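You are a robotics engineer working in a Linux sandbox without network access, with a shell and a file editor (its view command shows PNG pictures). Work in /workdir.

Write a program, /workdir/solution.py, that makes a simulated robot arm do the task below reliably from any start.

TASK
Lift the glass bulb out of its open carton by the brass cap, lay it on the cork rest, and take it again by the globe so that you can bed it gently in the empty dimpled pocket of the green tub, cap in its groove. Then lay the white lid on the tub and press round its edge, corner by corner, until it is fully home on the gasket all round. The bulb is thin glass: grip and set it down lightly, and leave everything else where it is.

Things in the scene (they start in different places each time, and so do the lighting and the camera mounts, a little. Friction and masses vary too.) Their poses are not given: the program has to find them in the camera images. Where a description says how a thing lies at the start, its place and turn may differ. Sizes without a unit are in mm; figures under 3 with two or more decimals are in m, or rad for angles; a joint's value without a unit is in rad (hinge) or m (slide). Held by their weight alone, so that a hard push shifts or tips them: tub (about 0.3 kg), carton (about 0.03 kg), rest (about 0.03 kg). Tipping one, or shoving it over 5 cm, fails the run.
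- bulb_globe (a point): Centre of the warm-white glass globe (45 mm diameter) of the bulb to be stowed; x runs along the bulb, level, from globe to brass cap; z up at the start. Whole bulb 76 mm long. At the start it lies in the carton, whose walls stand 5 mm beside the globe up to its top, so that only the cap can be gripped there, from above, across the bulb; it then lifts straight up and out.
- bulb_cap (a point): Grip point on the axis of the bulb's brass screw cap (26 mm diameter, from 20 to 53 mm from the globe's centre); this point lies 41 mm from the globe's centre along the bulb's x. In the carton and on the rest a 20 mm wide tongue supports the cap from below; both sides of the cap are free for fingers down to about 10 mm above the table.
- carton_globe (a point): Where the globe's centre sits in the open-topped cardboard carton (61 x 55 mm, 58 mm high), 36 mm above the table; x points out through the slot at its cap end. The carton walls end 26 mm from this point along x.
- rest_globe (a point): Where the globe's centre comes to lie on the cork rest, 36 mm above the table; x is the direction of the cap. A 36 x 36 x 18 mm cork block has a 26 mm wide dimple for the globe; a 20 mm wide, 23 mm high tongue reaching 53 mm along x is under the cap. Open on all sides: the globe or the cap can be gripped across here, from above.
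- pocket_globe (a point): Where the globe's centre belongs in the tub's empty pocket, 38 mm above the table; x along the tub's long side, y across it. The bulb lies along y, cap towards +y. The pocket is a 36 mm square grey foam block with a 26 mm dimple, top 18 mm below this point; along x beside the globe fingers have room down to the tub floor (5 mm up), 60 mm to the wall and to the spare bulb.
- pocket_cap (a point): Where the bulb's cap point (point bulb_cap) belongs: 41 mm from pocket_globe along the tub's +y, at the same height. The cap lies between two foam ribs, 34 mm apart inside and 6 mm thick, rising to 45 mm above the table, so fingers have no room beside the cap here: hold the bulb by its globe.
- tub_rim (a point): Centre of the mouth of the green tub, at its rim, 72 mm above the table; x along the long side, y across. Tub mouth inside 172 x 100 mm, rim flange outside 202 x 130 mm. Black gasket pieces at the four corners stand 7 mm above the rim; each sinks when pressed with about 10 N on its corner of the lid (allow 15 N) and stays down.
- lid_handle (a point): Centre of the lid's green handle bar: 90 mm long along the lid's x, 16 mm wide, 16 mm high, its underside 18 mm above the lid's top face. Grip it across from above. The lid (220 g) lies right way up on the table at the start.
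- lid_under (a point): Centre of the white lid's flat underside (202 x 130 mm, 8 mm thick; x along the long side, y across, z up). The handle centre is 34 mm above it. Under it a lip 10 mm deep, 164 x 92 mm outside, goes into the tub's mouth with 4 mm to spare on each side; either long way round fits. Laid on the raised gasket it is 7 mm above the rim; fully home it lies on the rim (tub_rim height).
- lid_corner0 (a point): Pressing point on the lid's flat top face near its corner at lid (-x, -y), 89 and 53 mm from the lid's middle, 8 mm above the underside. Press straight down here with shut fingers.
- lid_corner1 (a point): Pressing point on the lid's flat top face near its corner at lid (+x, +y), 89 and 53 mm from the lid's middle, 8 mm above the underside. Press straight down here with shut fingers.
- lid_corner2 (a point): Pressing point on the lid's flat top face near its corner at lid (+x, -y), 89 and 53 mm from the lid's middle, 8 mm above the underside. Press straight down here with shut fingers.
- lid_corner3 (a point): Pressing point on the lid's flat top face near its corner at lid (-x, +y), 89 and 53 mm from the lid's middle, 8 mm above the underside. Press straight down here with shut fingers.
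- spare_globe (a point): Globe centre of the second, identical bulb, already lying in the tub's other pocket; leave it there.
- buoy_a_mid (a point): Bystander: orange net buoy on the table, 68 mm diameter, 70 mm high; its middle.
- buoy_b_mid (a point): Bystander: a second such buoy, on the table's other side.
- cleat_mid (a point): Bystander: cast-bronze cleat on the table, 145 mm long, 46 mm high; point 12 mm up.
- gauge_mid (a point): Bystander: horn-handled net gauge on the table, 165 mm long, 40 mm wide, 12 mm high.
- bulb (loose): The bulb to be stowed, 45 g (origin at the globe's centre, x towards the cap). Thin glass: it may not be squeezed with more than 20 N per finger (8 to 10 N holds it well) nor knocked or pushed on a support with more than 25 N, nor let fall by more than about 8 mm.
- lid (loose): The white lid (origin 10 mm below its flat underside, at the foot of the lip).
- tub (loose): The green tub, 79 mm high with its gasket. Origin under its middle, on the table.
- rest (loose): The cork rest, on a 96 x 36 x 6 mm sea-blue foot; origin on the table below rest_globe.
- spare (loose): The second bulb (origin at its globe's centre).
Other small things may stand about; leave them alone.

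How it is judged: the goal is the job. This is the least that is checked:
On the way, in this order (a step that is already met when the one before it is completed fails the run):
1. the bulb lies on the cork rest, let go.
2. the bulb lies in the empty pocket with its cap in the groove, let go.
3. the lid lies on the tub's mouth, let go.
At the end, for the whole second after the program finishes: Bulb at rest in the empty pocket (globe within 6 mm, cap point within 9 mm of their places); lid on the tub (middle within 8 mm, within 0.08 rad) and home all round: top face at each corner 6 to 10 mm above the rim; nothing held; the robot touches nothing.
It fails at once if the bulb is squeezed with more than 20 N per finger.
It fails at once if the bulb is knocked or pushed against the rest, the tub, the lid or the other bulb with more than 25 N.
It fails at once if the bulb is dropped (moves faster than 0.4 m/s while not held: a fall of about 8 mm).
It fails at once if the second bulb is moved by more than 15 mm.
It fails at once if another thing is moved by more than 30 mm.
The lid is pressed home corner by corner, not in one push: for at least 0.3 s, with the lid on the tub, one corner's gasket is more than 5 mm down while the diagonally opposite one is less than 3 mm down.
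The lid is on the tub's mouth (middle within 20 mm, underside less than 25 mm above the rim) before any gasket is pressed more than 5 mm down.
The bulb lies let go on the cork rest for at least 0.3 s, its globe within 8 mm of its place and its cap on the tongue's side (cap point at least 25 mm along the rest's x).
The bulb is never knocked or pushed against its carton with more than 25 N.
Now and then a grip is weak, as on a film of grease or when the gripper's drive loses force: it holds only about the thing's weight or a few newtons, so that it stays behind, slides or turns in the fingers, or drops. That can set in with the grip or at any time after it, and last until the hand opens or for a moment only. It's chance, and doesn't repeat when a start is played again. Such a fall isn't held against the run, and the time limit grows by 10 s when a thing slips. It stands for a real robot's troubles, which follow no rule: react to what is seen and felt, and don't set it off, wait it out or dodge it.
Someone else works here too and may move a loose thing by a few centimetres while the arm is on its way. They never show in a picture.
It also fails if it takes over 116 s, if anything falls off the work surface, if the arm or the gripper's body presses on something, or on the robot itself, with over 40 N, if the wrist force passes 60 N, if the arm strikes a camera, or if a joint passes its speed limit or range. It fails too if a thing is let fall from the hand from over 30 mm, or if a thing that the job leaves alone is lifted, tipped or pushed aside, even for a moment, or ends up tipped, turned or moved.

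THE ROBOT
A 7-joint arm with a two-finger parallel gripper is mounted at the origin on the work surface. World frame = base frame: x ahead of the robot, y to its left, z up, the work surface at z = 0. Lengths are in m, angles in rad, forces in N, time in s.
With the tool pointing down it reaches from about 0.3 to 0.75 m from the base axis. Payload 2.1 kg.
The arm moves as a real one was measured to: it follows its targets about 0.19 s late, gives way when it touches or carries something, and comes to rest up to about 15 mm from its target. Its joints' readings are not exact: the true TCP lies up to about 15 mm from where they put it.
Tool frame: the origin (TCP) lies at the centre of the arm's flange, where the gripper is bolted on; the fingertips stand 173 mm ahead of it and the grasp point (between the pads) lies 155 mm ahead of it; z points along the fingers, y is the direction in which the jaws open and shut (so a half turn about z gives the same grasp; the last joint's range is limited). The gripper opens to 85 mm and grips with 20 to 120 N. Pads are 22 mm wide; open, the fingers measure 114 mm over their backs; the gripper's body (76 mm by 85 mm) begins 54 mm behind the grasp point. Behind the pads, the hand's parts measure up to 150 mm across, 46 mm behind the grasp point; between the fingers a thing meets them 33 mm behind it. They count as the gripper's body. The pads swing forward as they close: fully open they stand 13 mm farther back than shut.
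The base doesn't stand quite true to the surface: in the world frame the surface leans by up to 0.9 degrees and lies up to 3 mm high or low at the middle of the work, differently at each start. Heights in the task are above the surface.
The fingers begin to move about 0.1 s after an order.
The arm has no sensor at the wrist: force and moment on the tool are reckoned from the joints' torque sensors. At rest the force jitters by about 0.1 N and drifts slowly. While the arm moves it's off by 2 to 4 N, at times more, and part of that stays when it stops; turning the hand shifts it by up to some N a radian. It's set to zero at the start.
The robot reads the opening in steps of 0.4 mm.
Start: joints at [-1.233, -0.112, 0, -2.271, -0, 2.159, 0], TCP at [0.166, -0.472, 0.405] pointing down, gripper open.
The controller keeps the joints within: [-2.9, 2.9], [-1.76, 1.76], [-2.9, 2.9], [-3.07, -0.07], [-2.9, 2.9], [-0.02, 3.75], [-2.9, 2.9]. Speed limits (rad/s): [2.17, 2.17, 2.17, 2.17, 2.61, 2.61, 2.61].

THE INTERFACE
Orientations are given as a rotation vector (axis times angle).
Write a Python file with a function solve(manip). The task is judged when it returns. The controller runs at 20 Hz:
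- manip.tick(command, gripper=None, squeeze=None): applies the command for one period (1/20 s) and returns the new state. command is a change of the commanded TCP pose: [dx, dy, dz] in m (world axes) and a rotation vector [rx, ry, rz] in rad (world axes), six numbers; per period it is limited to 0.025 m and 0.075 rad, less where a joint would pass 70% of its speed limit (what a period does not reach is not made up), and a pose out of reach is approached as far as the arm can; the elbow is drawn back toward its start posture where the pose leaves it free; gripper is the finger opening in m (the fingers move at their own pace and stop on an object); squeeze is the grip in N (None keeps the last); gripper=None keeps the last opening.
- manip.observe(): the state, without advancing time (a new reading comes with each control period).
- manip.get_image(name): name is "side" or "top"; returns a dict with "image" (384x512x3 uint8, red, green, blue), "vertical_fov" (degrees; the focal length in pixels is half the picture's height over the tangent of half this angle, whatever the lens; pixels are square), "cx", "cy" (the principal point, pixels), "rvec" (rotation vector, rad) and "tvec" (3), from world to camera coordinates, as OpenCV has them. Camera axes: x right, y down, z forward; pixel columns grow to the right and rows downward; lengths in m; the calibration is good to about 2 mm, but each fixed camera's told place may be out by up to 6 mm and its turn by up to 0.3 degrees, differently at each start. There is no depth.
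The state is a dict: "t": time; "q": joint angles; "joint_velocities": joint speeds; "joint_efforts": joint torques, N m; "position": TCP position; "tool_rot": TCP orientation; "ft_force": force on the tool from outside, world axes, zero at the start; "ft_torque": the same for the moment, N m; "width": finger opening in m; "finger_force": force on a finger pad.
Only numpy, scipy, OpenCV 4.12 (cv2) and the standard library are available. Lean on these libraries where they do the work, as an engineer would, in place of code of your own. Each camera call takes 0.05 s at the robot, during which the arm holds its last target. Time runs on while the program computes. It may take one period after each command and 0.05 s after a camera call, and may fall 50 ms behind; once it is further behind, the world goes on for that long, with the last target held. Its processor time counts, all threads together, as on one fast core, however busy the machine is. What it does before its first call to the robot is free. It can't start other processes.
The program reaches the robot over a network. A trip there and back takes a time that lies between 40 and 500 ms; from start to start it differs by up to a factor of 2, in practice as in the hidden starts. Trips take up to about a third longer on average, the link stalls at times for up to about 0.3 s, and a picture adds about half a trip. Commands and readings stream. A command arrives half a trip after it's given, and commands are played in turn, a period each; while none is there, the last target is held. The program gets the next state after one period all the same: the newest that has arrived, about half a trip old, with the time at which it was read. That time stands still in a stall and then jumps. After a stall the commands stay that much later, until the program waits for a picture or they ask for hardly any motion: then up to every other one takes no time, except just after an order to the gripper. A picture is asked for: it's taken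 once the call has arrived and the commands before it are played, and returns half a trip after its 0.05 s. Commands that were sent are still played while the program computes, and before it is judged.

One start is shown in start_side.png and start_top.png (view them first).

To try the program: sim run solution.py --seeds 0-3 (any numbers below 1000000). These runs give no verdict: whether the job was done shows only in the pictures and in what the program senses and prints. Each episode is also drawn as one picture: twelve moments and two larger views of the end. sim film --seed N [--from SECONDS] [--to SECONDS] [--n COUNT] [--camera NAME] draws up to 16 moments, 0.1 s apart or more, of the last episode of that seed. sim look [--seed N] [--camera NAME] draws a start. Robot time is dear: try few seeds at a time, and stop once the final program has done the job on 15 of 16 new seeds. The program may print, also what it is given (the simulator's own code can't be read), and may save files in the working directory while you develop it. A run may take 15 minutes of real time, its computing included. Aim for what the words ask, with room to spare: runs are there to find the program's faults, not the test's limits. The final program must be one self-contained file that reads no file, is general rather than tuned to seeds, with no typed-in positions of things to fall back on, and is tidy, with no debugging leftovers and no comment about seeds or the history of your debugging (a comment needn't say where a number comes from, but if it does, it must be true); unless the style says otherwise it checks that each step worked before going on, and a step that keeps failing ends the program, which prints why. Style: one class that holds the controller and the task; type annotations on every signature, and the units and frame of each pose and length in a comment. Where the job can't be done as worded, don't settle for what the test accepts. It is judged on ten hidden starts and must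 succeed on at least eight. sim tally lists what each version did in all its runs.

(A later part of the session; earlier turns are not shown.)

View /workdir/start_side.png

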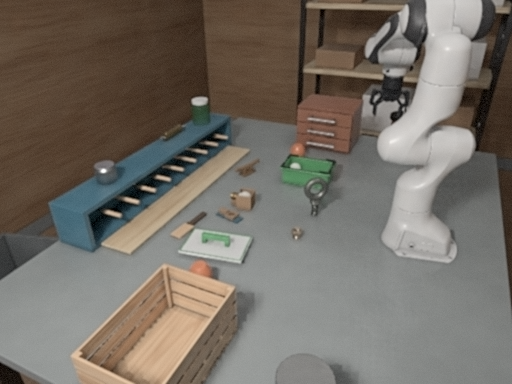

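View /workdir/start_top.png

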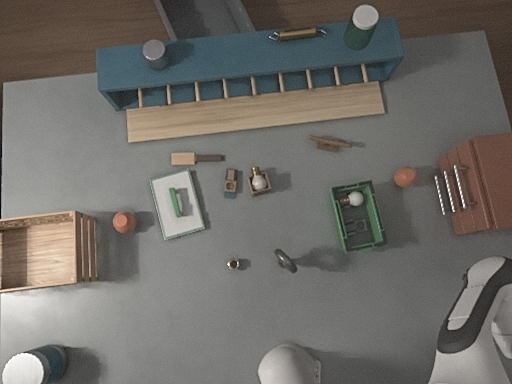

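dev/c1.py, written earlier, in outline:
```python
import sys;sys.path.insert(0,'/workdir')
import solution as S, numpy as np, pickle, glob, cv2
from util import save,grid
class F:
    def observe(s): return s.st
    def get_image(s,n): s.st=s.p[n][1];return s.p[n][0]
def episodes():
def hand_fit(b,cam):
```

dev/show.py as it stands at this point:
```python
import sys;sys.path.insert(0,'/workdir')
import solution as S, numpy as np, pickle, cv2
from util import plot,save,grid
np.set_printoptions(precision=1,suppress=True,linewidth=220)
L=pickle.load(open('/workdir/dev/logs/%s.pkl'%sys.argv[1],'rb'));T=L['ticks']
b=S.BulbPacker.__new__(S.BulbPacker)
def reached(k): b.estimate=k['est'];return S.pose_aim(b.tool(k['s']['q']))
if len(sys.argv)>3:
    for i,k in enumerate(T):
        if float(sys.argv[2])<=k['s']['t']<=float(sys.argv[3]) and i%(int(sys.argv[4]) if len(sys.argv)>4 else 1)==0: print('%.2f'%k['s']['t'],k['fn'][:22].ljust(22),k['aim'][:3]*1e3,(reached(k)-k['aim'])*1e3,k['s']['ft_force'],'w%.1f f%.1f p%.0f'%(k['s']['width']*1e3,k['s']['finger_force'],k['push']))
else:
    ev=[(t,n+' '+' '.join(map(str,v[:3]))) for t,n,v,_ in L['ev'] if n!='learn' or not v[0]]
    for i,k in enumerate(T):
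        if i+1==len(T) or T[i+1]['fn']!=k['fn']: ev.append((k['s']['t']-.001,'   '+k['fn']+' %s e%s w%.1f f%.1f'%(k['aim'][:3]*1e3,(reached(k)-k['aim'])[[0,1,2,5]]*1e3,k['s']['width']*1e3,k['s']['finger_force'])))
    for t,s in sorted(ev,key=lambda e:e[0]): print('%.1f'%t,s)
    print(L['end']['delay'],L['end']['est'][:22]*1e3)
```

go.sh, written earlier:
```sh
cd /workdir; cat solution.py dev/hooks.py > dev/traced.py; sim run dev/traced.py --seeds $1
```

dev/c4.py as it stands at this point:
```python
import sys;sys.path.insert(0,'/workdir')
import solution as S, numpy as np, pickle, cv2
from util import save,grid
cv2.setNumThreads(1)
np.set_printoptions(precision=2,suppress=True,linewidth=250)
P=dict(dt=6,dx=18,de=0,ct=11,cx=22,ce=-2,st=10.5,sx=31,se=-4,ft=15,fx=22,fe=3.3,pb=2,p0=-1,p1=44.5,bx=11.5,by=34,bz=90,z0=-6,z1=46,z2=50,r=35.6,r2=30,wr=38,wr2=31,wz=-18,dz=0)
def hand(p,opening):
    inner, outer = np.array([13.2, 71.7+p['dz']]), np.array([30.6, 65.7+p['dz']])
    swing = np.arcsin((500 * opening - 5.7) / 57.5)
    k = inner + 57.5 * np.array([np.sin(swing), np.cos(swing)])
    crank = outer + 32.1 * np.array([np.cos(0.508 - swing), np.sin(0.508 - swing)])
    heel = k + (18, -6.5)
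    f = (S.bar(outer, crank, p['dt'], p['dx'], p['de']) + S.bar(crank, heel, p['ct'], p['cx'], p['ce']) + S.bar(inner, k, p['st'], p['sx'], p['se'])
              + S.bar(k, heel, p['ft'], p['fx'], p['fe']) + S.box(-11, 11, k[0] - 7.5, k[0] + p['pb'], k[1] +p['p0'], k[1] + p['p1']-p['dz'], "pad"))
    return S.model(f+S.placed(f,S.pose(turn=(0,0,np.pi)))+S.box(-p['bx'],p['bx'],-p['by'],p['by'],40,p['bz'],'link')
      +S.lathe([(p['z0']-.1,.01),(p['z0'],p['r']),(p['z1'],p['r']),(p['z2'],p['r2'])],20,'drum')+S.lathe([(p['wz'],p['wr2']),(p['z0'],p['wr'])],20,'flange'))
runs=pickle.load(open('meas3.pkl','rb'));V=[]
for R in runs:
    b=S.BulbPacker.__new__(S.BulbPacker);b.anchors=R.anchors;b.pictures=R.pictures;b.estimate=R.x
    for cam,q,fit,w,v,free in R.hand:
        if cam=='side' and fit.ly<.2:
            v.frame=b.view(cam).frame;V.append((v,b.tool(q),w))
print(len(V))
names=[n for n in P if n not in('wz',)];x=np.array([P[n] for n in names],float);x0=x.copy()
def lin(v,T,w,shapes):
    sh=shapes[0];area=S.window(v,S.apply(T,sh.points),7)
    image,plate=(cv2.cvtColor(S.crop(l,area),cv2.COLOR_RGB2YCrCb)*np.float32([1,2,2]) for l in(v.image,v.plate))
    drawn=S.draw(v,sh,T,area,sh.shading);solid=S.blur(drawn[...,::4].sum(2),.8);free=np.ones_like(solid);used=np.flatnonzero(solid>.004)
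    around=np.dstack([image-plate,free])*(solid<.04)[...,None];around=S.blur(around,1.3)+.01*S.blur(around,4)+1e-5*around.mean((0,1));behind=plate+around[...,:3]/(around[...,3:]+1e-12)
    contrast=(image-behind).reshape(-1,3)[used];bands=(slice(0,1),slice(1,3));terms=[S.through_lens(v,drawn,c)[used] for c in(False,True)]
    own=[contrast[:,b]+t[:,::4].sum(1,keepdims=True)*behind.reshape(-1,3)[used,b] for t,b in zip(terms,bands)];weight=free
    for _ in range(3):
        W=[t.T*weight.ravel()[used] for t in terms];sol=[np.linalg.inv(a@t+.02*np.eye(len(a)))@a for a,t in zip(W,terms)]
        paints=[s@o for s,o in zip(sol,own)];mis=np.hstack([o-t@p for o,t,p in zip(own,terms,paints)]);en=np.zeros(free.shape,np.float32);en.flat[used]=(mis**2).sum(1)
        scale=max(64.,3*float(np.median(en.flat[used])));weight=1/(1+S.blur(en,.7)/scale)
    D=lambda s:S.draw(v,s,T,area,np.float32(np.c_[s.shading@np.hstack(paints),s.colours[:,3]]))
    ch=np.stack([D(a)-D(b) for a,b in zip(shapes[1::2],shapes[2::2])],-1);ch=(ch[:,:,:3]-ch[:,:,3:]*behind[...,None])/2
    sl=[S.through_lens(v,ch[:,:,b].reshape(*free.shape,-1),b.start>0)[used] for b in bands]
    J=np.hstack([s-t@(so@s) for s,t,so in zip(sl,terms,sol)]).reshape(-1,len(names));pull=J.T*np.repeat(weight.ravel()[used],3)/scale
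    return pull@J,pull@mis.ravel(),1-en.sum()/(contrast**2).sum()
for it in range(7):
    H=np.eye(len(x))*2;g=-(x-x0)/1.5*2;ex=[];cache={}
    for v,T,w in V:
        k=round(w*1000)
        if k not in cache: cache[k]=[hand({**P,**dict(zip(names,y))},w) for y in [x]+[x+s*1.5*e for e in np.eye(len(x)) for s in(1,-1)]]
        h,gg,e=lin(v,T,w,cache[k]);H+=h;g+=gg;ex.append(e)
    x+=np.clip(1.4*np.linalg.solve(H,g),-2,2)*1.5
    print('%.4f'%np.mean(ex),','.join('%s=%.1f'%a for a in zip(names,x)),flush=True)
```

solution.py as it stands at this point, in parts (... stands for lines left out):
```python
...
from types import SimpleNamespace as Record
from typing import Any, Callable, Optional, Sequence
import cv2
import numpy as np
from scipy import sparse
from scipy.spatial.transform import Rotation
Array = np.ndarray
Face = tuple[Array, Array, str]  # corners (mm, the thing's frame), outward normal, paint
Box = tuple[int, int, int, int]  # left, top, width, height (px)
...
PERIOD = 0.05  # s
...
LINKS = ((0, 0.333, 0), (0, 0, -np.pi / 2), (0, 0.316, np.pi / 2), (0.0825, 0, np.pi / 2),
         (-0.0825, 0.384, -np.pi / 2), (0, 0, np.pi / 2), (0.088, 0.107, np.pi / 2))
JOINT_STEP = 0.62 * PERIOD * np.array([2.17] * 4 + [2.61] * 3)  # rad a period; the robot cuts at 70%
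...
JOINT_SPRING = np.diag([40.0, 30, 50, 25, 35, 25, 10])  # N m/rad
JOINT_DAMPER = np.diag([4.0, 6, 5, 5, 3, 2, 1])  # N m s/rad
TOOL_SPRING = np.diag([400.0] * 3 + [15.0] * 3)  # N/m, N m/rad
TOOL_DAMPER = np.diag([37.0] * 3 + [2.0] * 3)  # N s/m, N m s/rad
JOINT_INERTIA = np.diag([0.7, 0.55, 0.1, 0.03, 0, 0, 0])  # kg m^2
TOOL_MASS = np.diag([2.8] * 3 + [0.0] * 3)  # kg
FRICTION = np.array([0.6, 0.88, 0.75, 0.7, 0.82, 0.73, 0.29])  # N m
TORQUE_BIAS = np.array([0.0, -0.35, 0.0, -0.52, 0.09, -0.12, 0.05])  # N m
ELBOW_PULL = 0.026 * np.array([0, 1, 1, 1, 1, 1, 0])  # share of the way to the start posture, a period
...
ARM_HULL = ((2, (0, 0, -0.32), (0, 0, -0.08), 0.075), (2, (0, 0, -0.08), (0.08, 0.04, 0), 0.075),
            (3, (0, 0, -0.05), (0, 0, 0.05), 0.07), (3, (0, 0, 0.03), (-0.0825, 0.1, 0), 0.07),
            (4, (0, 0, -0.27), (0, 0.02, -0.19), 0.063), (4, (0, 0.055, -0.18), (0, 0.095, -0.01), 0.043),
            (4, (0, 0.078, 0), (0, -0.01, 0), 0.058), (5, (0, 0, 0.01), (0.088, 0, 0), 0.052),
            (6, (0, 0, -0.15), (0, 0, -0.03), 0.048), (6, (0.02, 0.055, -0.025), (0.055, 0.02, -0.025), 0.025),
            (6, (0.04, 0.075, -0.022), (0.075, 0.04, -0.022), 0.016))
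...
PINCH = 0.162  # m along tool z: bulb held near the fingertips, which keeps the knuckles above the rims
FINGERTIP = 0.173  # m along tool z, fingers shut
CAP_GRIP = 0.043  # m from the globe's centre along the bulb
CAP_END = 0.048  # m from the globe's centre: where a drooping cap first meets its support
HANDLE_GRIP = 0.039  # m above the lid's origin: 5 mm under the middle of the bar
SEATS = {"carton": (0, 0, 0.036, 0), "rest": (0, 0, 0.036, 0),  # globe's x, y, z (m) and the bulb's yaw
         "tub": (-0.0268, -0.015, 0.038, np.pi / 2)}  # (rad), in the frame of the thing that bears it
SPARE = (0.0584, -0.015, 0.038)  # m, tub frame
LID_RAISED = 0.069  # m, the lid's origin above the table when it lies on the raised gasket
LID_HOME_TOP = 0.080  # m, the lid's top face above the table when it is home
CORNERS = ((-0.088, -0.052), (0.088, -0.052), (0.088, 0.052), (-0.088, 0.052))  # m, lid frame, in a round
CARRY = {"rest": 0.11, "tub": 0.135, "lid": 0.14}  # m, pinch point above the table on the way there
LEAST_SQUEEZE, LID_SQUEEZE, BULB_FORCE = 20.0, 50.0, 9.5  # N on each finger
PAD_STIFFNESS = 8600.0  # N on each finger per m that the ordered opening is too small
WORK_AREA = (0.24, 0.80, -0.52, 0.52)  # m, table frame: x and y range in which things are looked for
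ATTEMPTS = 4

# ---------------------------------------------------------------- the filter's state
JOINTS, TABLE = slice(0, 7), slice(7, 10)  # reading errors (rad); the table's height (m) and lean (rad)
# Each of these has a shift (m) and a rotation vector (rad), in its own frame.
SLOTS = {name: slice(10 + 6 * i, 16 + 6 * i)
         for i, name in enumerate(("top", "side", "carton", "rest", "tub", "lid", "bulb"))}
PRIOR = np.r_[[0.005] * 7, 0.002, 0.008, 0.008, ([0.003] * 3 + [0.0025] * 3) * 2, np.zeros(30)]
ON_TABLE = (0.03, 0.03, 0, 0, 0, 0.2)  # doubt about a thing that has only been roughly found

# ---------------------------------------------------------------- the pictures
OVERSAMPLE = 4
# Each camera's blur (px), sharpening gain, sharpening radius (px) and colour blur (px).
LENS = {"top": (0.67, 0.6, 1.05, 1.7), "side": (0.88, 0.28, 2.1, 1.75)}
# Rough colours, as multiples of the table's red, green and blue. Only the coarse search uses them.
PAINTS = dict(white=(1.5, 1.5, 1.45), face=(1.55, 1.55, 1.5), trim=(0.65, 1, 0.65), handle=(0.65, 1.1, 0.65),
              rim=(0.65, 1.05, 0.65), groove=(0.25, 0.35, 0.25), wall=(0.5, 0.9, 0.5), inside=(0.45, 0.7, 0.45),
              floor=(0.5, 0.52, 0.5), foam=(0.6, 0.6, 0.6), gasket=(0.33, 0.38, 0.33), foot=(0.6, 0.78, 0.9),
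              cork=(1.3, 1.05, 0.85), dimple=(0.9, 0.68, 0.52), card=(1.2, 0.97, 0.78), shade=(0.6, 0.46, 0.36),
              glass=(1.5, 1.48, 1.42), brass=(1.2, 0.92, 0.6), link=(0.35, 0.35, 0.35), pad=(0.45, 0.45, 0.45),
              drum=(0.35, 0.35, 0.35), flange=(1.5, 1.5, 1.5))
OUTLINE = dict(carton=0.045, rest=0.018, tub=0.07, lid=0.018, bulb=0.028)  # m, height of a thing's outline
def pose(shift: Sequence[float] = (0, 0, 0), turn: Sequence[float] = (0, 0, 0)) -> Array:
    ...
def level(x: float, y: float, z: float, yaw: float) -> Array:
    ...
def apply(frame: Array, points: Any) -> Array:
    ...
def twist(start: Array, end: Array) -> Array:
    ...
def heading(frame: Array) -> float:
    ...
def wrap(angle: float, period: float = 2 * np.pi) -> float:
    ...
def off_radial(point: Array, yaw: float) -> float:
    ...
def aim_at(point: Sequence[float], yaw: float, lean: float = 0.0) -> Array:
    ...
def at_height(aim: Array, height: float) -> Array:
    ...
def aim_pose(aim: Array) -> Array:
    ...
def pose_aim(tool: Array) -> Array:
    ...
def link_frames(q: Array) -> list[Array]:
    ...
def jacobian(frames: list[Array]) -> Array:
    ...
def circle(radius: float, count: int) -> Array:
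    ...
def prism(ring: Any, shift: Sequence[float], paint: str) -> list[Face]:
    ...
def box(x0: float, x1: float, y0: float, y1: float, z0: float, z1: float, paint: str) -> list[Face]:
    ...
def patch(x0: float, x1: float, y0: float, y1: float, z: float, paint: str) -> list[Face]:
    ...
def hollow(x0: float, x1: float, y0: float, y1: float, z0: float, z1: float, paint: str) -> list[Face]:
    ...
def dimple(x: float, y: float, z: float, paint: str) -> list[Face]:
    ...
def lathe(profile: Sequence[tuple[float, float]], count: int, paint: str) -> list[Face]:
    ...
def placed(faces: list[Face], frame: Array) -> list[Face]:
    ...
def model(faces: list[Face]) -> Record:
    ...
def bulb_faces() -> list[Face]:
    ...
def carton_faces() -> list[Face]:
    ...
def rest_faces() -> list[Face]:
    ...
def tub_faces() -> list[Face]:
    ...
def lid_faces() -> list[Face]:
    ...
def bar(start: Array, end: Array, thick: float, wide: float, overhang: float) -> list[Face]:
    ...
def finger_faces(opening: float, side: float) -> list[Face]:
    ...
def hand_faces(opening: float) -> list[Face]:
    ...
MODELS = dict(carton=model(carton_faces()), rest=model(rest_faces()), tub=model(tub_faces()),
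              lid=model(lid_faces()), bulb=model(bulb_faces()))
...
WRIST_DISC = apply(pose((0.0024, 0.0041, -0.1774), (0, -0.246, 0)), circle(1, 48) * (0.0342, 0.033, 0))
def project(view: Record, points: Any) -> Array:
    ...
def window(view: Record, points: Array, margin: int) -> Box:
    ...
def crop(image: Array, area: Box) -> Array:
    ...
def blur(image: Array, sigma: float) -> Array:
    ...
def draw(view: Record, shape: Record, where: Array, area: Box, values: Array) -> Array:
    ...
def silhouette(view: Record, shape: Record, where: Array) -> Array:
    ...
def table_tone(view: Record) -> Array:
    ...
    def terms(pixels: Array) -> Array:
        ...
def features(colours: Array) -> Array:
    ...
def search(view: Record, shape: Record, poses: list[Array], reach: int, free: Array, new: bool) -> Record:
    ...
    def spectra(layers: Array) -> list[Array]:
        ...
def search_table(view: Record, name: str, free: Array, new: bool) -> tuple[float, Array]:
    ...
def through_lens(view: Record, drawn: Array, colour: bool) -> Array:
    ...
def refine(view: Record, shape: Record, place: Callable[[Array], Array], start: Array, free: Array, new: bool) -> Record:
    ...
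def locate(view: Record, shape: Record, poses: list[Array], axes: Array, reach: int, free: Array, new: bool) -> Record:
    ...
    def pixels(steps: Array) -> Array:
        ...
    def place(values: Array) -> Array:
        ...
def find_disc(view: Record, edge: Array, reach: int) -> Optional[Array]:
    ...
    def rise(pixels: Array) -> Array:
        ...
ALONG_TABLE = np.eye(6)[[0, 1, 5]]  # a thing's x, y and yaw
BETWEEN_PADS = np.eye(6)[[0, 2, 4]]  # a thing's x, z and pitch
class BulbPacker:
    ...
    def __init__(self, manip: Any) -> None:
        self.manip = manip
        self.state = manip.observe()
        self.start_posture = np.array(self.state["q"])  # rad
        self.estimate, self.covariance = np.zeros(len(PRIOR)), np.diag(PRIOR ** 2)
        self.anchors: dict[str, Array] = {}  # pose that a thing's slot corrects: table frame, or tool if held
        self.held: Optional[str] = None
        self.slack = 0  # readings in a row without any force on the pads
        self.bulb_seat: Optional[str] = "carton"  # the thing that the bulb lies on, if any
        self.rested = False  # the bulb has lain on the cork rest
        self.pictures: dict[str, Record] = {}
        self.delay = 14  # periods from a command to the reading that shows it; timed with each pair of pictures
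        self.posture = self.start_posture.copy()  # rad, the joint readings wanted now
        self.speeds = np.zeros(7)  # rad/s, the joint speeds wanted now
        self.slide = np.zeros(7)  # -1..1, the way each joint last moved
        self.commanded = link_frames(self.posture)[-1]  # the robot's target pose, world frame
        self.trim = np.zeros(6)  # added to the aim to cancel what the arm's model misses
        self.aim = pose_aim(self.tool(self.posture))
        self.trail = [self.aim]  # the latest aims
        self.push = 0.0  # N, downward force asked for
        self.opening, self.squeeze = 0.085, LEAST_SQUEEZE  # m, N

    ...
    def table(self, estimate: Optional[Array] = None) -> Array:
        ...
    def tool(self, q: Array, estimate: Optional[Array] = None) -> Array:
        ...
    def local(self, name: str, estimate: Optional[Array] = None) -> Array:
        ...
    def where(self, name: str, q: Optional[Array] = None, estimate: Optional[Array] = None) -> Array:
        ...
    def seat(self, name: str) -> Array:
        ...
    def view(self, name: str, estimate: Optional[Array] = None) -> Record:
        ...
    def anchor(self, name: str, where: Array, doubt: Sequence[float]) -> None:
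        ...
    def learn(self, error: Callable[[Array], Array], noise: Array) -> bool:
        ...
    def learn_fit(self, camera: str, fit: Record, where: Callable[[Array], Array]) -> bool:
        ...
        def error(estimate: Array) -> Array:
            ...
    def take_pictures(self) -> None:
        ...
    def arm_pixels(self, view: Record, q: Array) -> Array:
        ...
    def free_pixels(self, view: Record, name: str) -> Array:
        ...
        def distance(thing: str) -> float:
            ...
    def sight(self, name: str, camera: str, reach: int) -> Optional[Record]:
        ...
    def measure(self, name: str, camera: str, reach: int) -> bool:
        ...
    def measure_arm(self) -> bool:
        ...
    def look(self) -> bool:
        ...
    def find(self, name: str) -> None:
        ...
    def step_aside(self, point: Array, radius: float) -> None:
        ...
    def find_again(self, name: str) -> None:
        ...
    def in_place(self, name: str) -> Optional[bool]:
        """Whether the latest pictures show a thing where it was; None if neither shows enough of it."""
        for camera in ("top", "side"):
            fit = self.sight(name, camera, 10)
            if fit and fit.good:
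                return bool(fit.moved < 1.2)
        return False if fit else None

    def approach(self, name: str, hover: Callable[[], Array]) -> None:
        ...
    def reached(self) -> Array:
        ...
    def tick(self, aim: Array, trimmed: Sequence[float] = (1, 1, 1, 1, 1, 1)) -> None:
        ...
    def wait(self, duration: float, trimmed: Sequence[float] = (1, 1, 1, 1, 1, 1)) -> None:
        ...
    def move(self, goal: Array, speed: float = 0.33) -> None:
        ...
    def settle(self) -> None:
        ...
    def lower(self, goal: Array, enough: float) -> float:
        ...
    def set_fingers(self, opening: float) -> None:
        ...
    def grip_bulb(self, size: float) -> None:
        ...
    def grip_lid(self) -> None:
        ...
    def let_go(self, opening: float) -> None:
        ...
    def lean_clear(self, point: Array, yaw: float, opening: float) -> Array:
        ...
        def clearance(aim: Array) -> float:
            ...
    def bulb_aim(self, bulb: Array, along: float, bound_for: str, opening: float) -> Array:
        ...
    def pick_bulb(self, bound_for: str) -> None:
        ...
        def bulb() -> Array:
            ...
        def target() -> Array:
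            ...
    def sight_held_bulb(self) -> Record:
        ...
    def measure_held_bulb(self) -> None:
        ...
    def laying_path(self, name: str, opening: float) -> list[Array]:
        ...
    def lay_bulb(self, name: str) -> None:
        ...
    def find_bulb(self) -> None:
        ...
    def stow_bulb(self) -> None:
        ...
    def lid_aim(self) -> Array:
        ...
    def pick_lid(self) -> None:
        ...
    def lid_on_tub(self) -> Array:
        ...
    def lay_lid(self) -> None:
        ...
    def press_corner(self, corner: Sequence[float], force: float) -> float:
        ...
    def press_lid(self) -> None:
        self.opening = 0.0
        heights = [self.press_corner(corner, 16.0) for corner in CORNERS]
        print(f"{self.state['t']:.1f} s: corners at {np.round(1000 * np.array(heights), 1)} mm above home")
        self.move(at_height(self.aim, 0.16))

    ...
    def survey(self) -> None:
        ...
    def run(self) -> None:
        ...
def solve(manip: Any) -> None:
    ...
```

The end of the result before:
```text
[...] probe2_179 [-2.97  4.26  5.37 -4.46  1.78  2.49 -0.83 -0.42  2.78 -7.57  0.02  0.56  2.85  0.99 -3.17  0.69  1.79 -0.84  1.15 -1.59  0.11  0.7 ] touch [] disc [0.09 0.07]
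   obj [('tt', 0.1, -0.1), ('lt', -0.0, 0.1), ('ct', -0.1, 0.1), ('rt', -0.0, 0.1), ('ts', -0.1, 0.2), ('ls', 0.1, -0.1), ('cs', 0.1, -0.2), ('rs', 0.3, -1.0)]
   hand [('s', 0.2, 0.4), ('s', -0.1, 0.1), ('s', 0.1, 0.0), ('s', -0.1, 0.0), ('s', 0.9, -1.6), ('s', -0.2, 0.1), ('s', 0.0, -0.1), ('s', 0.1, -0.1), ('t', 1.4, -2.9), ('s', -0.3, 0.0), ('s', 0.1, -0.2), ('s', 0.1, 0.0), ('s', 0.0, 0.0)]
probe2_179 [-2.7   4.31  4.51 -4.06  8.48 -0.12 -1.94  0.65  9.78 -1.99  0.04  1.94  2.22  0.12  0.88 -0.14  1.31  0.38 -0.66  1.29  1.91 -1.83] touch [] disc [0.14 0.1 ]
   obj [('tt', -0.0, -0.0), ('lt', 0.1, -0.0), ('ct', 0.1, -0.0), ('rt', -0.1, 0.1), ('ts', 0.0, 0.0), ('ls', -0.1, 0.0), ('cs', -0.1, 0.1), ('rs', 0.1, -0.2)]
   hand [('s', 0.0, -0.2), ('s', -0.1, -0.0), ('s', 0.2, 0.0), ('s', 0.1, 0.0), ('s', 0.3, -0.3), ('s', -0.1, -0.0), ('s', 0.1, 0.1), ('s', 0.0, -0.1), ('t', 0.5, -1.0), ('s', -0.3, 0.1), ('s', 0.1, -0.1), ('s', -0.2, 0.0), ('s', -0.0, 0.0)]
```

```bash
cd /workdir/dev; export OMP_NUM_THREADS=1; (python c2.py o | cut -c1-230 > /tmp/o.txt &  python c2.py c | cut -c1-230 > /tmp/c.txt & wait); cat /tmp/o.txt /tmp/c.txt
cat > c5.py <<'EOF'
import sys;sys.path.insert(0,'/workdir')
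import solution as S, numpy as np, pickle
from c1 import episodes,F
np.set_printoptions(precision=1,suppress=True,linewidth=220)
for f,looks,touch in episodes():
    if not touch: continue
    m=F();m.p=looks[0];m.st=looks[0]['top'][1];b=S.BulbPacker(m);b.wait=lambda *a:None;b.take_pictures();names=("tub","lid","carton","rest")
    for n in names: b.find(n)
    for n in names: b.measure(n,'side',6)
    print(f,[t[0] for t in touch],[round(t[3],1) for t in touch])
    for lk in looks[1:]:
        m.p=lk;q=lk['top'][1]['q']
        if b.tool(q)[2,2]>-.97 or lk['held']: continue
        r=b.look();print('  ',r,S.pose_aim(b.tool(q))[:3]*1e3,np.array([(S.apply(b.tool(q),(0,0,.173))[2]-p[2])*1e3 for n,p,q,f in touch]),b.estimate[:7]*1e3)
EOF
python c5.py
```

```text
disc xyz, hand z side, top [ -1.61  -2.08  -0.8   -0.08   0.62   0.     0.     0.     0.     0.     0.     0.    -2.17   2.8    3.14  -5.81  18.15  -8.8  -13.12] +- [ 0.48  0.6   0.38  0.42  0.72 10.   10.   10.   10.   10.   10. 
cost 313.8116235970625
cal/1508.p [ 0.71 -2.79  0.76 -1.31  1.49 -9.67 -1.28  0.12 -5.22  3.88  3.25  1.11 -1.11 -4.03  0.34 -2.76  3.48 -6.14  1.97  4.94  2.23  2.05] touch [ 0.13  0.15 -0.09] disc [0.24 0.12]
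cal/2484.p [-7.41  0.01  6.73 -2.03  0.4  -3.8  -0.12  1.87  9.19 -0.11  1.63  0.72  3.16 -1.53 -1.06 -2.5   0.02 -2.63 -2.45  3.45  1.11  1.47] touch [-0.23  0.15 -0.01] disc [0.15 0.14]
cal/6707.p [-0.03 -1.27 -0.23  0.43  3.23 -6.65 -0.67 -0.58 12.34  2.64  0.85 -1.61 -4.37 -0.2  -0.73 -2.6   0.47  0.43  1.42  0.68  2.42  0.9 ] touch [-0.] disc [0.16 0.12]
cal/8550.p [ 5.89 -2.75 -7.07 -2.17 -1.97 -1.28 -0.16  3.29  3.09  5.63  1.67 -2.23  0.11 -1.47 -1.3   3.47  2.9   0.15  2.11 -0.3  -1.09 -0.51] touch [-0.06  0.17  0.05] disc [0.28 0.1 ]
probe2_179 [-0.1   3.6  -1.41 -2.31 -1.04  4.61 -0.55  1.11  0.76  0.5   0.24 -3.99 -1.92 -0.74  1.51 -2.33 -0.68 -1.06 -1.67  1.94  1.1   1.28] touch [] disc [0.07 0.06]
probe2_179 [ 2.03  1.91 -0.39 -0.3   0.2   7.13 -0.88 -0.32 -0.35  1.99  1.27 -3.56 -2.88  0.99  3.06 -2.07 -1.12 -0.51 -0.99  0.77 -0.64  2.11] touch [] disc [0.1  0.09]
probe2_179 [-1.2   1.34  2.07  2.19  0.28  4.05 -0.98 -0.74  2.78 -7.62  0.01  0.79  2.92  0.92 -2.97  1.01  2.14 -0.8   1.45 -1.74  0.18  0.68] touch [] disc [0.11 0.06]
probe2_179 [-0.96  1.33  1.09  2.65  6.29  1.3  -1.8   0.36  9.92 -1.94 -0.03  2.09  2.22 -0.02  1.13  0.15  1.66  0.38 -0.39  1.15  1.98 -1.8 ] touch [] disc [0.14 0.09]
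disc xyz, hand z side, top [ 0.22  0.08 -0.16  0.09  0.62  0.   -0.16  0.1   6.33 15.48 -5.91  0.05  0.    0.    0.    0.    0.    0.    0.  ] +- [ 0.45  0.34  0.33  0.44  0.59 10.    0.95  0.62  2.26  4.89  3.   10.   10.   10.  
cost 327.8045971886159
cal/1508.p [  0.54  -0.61   1.98  -4.77   4.02 -12.28  -1.62   0.4   -5.95   6.47   3.03   1.6   -0.44  -3.46   0.45  -2.97   3.33  -6.09   2.07   5.07   2.25   2.2 ] touch [ 0.03  0.4  -0.18] disc [0.22 0.1 ]
cal/2484.p [-7.41  2.6   7.89 -5.6   3.12 -6.47 -0.44  1.66  9.69  0.4   1.51  1.11  4.05 -1.17 -1.08 -2.77 -0.04 -2.59 -2.23  3.32  1.11  1.86] touch [-0.19  0.14 -0.03] disc [0.15 0.13]
cal/6707.p [-1.29  1.54  1.91 -2.98  5.21 -8.98 -0.65 -0.71 12.    2.53  0.85 -1.32 -3.54  0.06 -0.75 -2.8   0.44  0.54  1.36  0.67  2.41  1.02] touch [-0.01] disc [0.15 0.11]
cal/8550.p [ 5.19 -0.34 -5.21 -5.62  0.38 -4.14 -0.56  3.36  3.31  7.39  1.46 -1.78  0.89 -0.99 -1.24  3.28  2.87  0.2   2.44 -0.27 -1.16 -0.35] touch [-0.13  0.42 -0.05] disc [0.26 0.08]
probe2_179 [-3.19  6.3   3.66 -4.52  2.93  0.47 -0.5   1.17  0.76  0.48 -0.07 -4.14 -1.63 -0.64  1.55 -2.72 -0.88 -0.93 -1.33  2.02  0.96  1.13] touch [] disc [0.06 0.09]
probe2_179 [-1.    4.67  4.63 -2.56  4.04  3.36 -0.75 -0.28 -0.44  2.    0.78 -3.68 -2.53  1.05  3.26 -2.44 -1.33 -0.35 -0.74  0.87 -0.76  1.95] touch [] disc [0.1  0.09]
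probe2_179 [-4.13  4.14  6.92 -0.13  3.69  0.86 -0.87 -0.64  2.73 -7.59 -0.33  0.7   3.31  1.04 -2.9   0.58  1.85 -0.72  1.68 -1.67  0.09  0.49] touch [] disc [0.07 0.08]
probe2_179 [-3.39  4.25  5.23 -0.02  8.53 -0.81 -2.04  0.5   9.81 -1.97 -0.25  2.07  2.83  0.06  1.04 -0.34  1.31  0.41 -0.15  1.15  1.99 -2.  ] touch [] disc [0.12 0.11]
cal/1508.pkl ['tub', 'rest', 'lid'] [2.9, 0.4, 0.6]
   True [ 491.9 -155.   129.2] [ 2.   1.1 -1.1] [ 4.4  4.8  4.2 -4.5 -0.2 -0.6 -0. ]
   True [524.2 163.5 137.3] [ 2.   1.3 -0.8] [ 1.1  4.8  1.2 -5.3 -0.  -0.6 -0.1]
   True [545.2  58.6 136.3] [ 1.8  1.2 -1. ] [ 1.1  5.   1.2 -5.3  0.1 -0.5 -0.1]
   True [506.6 318.1 136.5] [ 2.   1.4 -0.8] [ 1.   4.3  1.3 -5.8  0.8 -1.2 -0.1]
   True [504.4  33.3 137.7] [ 2.1  1.3 -0.6] [ 1.9  2.   0.6 -7.5  1.8 -1.5 -0.2]
   True [465.  201.  137.1] [ 2.2  1.3 -0.7] [ 0.6  2.   2.3 -7.2  1.1 -1.9 -0.2]
   True [486.5  20.6 136.9] [ 2.3  1.3 -0.6] [ 1.2  1.4  1.7 -7.5  1.6 -2.2 -0.3]
   True [ 592.1 -238.1  133.6] [ 2.2  1.2 -0.8] [ 0.   1.3  3.1 -7.4  1.8 -2.6 -0.3]
   True [ 525.5 -253.1  112.5] [ 2.3  1.2 -0.8] [ 0.   1.5  2.9 -7.5  1.9 -2.5 -0.3]
cal/2484.pkl ['lid', 'rest', 'tub'] [2.3, 1.0, 1.5]
   True [ 491.5 -152.8  127.1] [-0.8  1.3  1.3] [ 0.1  6.3 -0.1 -5.5  0.4 -1.8  0. ]
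   True [523.7 161.5 140. ] [-1.6  0.7  0.8] [-0.1  6.8 -0.  -6.4  0.7 -2.1  0. ]
   True [543.4  56.7 138.3] [-1.8  0.5  0.7] [-0.1  7.   0.  -6.5  0.8 -2.   0. ]
   True [440.9 350.7 139. ] [-1.4  0.8  0.8] [ 0.2  6.2  0.4 -6.8  1.1 -2.6 -0. ]
   True [634.5  71.4 136.2] [-1.5  0.6  0.6] [-1.9  5.7  2.7 -7.4  0.8 -2.8 -0.1]
   True [ 569.6 -239.1  136.9] [-1.7  0.4  0.4] [-2.7  4.   3.7 -8.5  0.9 -2.8 -0.1]
   True [433.  278.2 116.6] [-1.5  0.5  0.4] [-3.4  3.9  4.5 -8.2  0.1 -2.8 -0.2]
cal/6707.pkl ['tub'] [1.4]
   True [ 493.6 -151.6  130.6] [0.8] [ 0.8  2.8  0.7 -3.9  0.1 -0.5  0. ]
   True [521.7 166.1 137.5] [0.1] [-0.3  2.4 -0.2 -6.5 -0.1 -0.1  0. ]
   True [543.2  59.8 136.5] [0.] [-0.4  2.6 -0.3 -6.7 -0.1 -0.4  0. ]
   True [501.1 232.4 136.6] [-0.] [-0.4  2.6 -0.2 -6.9  0.1 -0.8 -0. ]
   True [695.   90.8 133.2] [-0.4] [-0.9  1.7  1.8 -8.   1.6 -0.2 -0. ]
   True [584.3 200.5 137.2] [-0.3] [-0.6  1.6  1.8 -7.7  1.7 -0.4 -0.1]
   True [502.1 430.7 136.7] [-0.2] [-0.1  1.6  2.7 -7.9  3.7 -0.6  0. ]
   True [599.4 148.4 136.3] [-0.2] [-0.2  1.5  2.8 -8.1  3.7 -0.8 -0. ]
cal/8550.pkl ['lid', 'rest', 'tub'] [0.6, 1.7, 2.2]
   True [ 497.9 -136.4  129.7] [2.  2.4 2.2] [ 0.2  3.9  0.1 -3.9  0.4 -0.6  0. ]
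   True [524.9 160.3 140.4] [0.8 1.7 1.8] [ 0.6  4.4  0.6 -4.7  0.1  0.9 -0. ]
   True [543.9  55.4 138.6] [0.7 1.6 1.6] [ 0.5  4.4  0.6 -4.9  0.1  0.8  0. ]
   True [597.6 242.5 138.8] [0.9 1.6 1.6] [ 1.3  3.5 -0.4 -5.4  0.4  1.1 -0. ]
   True [509.   27.5 138.5] [1.  1.7 1.6] [ 2.   2.3 -0.9 -6.4  1.   0.9 -0. ]
   True [ 511.3 -192.2  135.9] [0.8 1.3 1.3] [ 0.9  1.1  0.  -6.6 -0.   0.8 -0.1]
   True [526.4 246.1 118.8] [1.  1.4 1.3] [ 0.7  0.5  0.7 -6.8 -0.3  0.6 -0.2]
```

```bash
cd /workdir && python - <<'EOF'
s=open('solution.py').read()
s=s.replace("""ON_TABLE = (0.03""","""SAG = (0, 0.003, 0, -0.006, 0, 0, 0)  # rad, the part of the reading errors that is the same at every start
ON_TABLE = (0.03""")
s=s.replace("np.zeros(len(PRIOR)), np.diag(PRIOR ** 2)","np.r_[SAG, np.zeros(len(PRIOR) - 7)], np.diag(PRIOR ** 2)")
s=s.replace("""        heights = [self.press_corner(corner, 16.0) for corner in CORNERS]
        print(f"{self.state['t']:.1f} s: corners at {np.round(1000 * np.array(heights), 1)} mm above home")
""","""        for _ in range(3):
            heights = [self.press_corner(corner, 16.0) for corner in CORNERS]
            print(f"{self.state['t']:.1f} s: corners at {np.round(1000 * np.array(heights), 1)} mm above home")
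""")
s=s.replace("fit.moved < 1.2","fit.moved < 2.2")
open('solution.py','w').write(s)
EOF
bash dev/go.sh 0-1
```

```text
seed 0: ran (89.53 s, 1.58 s of it while the program computed)
  peaks (forces smoothed over 0.04 s; joint_speed as a share of its limit): {'wrist_N': 21.38, 'joint_speed': 0.66}
  printed:
    17.2 s: the bulb met the rest -0.3 mm from the expected height
    29.6 s: the bulb met the tub +2.1 mm from the expected height
    45.5 s: the lid met the tub +1.0 mm from the expected height
    59.7 s: corners at [ 0.2  0.9  0.3 -1. ] mm above home
    72.5 s: corners at [-1.1 -0.3 -0.2 -1. ] mm above home
    85.3 s: corners at [-1.1 -0.3 -0.2 -1. ] mm above home
    log 2484
seed 1: ran (31.11 s, 1.02 s of it while the program computed)
  peaks (forces smoothed over 0.04 s; joint_speed as a share of its limit): {'wrist_N': 9.15, 'joint_speed': 0.45}
  printed:
    12.6 s: the bulb has shifted in the fingers
    17.0 s: the bulb met the rest +4.0 mm from the expected height
    26.6 s: the bulb has shifted in the fingers
    29.6 s: the bulb met the tub +13.7 mm from the expected height
    Traceback (most recent call last):
      File "/workdir/dev/traced.py", line 1172, in solve
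        try: b.run()
             ~~~~~^^
      File "/workdir/dev/traced.py", line 1139, in run
        self.stow_bulb()
        ~~~~~~~~~~~~~~^^
      File "/workdir/dev/traced.py", line 1062, in stow_bulb
        self.lay_bulb("tub")
        ~~~~~~~~~~~~~^^^^^^^
      File "/workdir/dev/traced.py", line 1038, in lay_bulb
        raise RuntimeError(f"the bulb does not go down onto its seat on the {name}")
    RuntimeError: the bulb does not go down onto its seat on the tub
    
    log 9268
seed 0 drawn, picture: /workdir/pics/film_31_0.png
seed 1 drawn, picture: /workdir/pics/film_31_1.png
2 run
```

View /workdir/pics/film_31_0.png

```bash
cd /workdir/dev; export OMP_NUM_THREADS=1; python show.py 9268 | cut -c1-170; python pic.py 9268,2484 bulb
```

View /tmp/a.png

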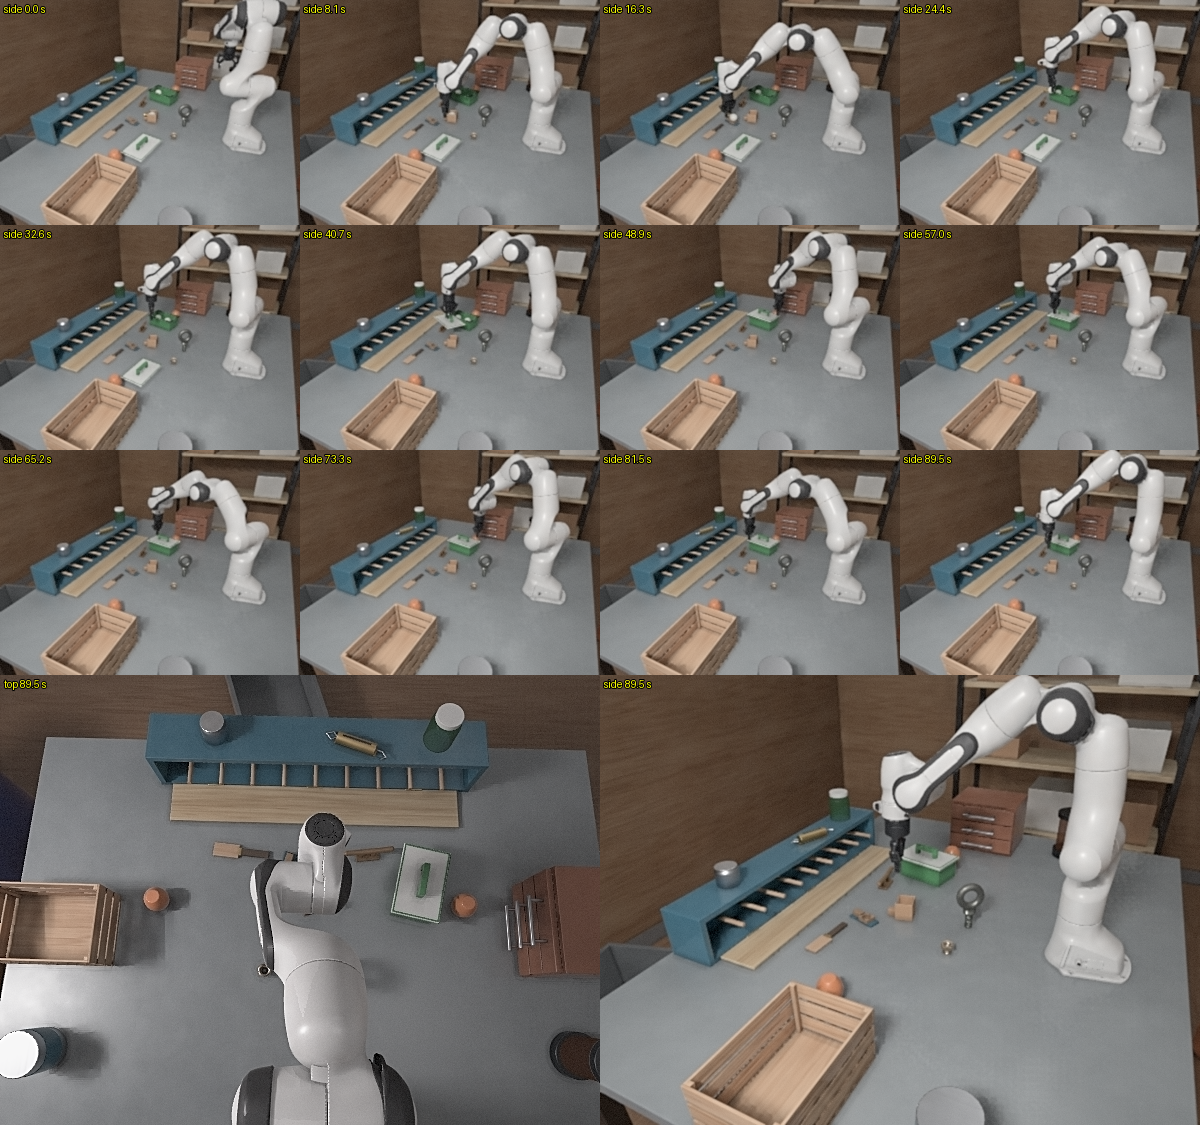

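```text
0.6 sight tub top 0.79 0.88 mv2.1
0.6 sight lid top 0.73 0.91 mv0.9
0.6 sight carton top 0.51 0.87 mv1.3
0.6 sight rest top 0.41 0.86 mv1.0
0.6 sight tub side 0.76 0.77 mv0.7
0.6 sight lid side 0.72 0.95 mv0.8
0.6 sight carton side 0.53 0.96 mv0.5
0.6 sight rest side 0.52 0.94 mv0.3
2.9    move<survey<run [ 477.3 -206.3  135. ] e[ -6.4 -21.1   6.2  -7.4] w60.2 f0.0
3.1    wait<look<survey [ 477.3 -206.3  135. ] e[ 1.3  5.2 -0.3  5.3] w60.2 f0.0
5.0    move<approach<pick_bulb [633.  -96.9  95. ] e[-22.3 -15.5   9.9 -37.4] w44.1 f0.0
5.2    wait<look<approach [633.  -96.9  95. ] e[-0.4  3.8  0.5  3.6] w44.1 f0.0
5.9 sight carton top None
5.9 sight carton side 0.54 0.95 mv0.1
6.4    move<pick_bulb<stow_bulb [632.9 -96.4  94.6] e[-1.  -0.7 -0.1 -2.2] w44.1 f0.0
6.7    settle<pick_bulb<stow_bulb [632.9 -96.4  94.6] e[-0.9 -0.1 -0.3 -1.8] w44.1 f0.0
7.7    move<pick_bulb<stow_bulb [632.9 -96.4  36. ] e[-1.  -0.  11.1 -1.7] w44.1 f0.0
8.0    settle<pick_bulb<stow_bulb [632.9 -96.4  36. ] e[-0.3 -0.2 -0.3 -1.7] w44.1 f0.0
9.6    set_fingers<grip_bulb<pick_bulb [632.9 -96.4  36. ] e[ 1.1 -0.5  0.3 -1.3] w26.0 f9.8
10.5    move<pick_bulb<stow_bulb [632.9 -96.4 110. ] e[  0.9  -0.1 -15.4  -1.7] w26.0 f9.6
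11.7    move<approach<lay_bulb [461.3 -73.4 110. ] e[ 22.9  -2.4  -1.5 -99.7] w26.0 f9.6
11.9    wait<look<approach [461.3 -73.4 110. ] e[-0.5  1.3  0.9 -0.3] w26.0 f9.6
12.6 sight rest top None
12.6 sight rest side 0.48 0.94 mv0.2
12.6 sight_held_bulb bulb side 0.07 0.82 [ 15.  19. 157.]
12.6 learn False
13.0    move<lay_bulb<stow_bulb [446.9 -75.  109.9] e[13.7  3.4  1.7  0.8] w26.0 f9.6
13.9    move<lower<lay_bulb [443.6 -75.5  26.6] e[-0.6 -0.4 17.2  0.4] w26.0 f9.7
15.5    settle<lower<lay_bulb [443.6 -75.5  26.6] e[ 1.  -0.5  2.6  1.6] w26.0 f1.6
17.0    lower<lay_bulb<stow_bulb [443.6 -75.5  15.6] e[ 2.  -0.1  1.   3.9] w26.0 f4.8
17.6    let_go<lay_bulb<stow_bulb [443.6 -75.5  15.6] e[-1.4  0.5  0.2  2. ] w60.9 f0.0
17.8    wait<stow_bulb<run [443.6 -75.5  15.6] e[-1.4  0.4  0.2  1.5] w61.9 f0.0
18.4    move<pick_bulb<stow_bulb [417.7 -79.4  36. ] e[ 12.3   0.8 -13.1  -2.7] w61.9 f0.0
18.8    settle<pick_bulb<stow_bulb [417.7 -79.4  36. ] e[-0.4  0.1 -1.1 -1.8] w61.9 f0.0
22.8    set_fingers<grip_bulb<pick_bulb [417.7 -79.4  36. ] e[-0.6  0.2 -1.  -1.8] w42.0 f7.5
23.9    move<pick_bulb<stow_bulb [417.7 -79.4 135. ] e[  1.1  -0.2 -16.2  -2.4] w42.0 f7.5
25.7    move<approach<lay_bulb [510.4 273.1 135. ] e[   5.3  -20.6   -1.5 -101.2] w42.0 f7.5
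26.0    wait<look<approach [510.4 273.1 135. ] e[-3.1  3.6 -1.3 -1.4] w42.0 f7.5
26.6 sight tub top None
26.6 sight tub side 0.72 0.78 mv0.1
26.6 sight_held_bulb bulb side -0.05 0.87 [-19.  -5. 180.]
26.6 learn False
27.1    move<lay_bulb<stow_bulb [507.1 291.9 135.4] e[  3.2 -19.2  -1.7  -2.2] w42.0 f7.5
28.1    move<lower<lay_bulb [507.1 292.3  52.5] e[-0.9 -2.1 13.4 -1. ] w42.0 f7.5
28.4    settle<lower<lay_bulb [507.1 292.3  52.5] e[ 0.5 -0.8  0.9 -0.3] w42.0 f7.5
29.6    lower<lay_bulb<stow_bulb [507.1 292.3  51.3] e[ 1.  -0.2  0.9 -4. ] w42.0 f11.6
7 [  0.5   3.9   3.8 -10.   -0.5   1.3   0.1  -0.1  -0.4   2.6   1.9  -3.4  -1.9   1.2   1.6  -2.2  -1.8  -0.7  -0.3   0.5  -0.8   1.4]
```

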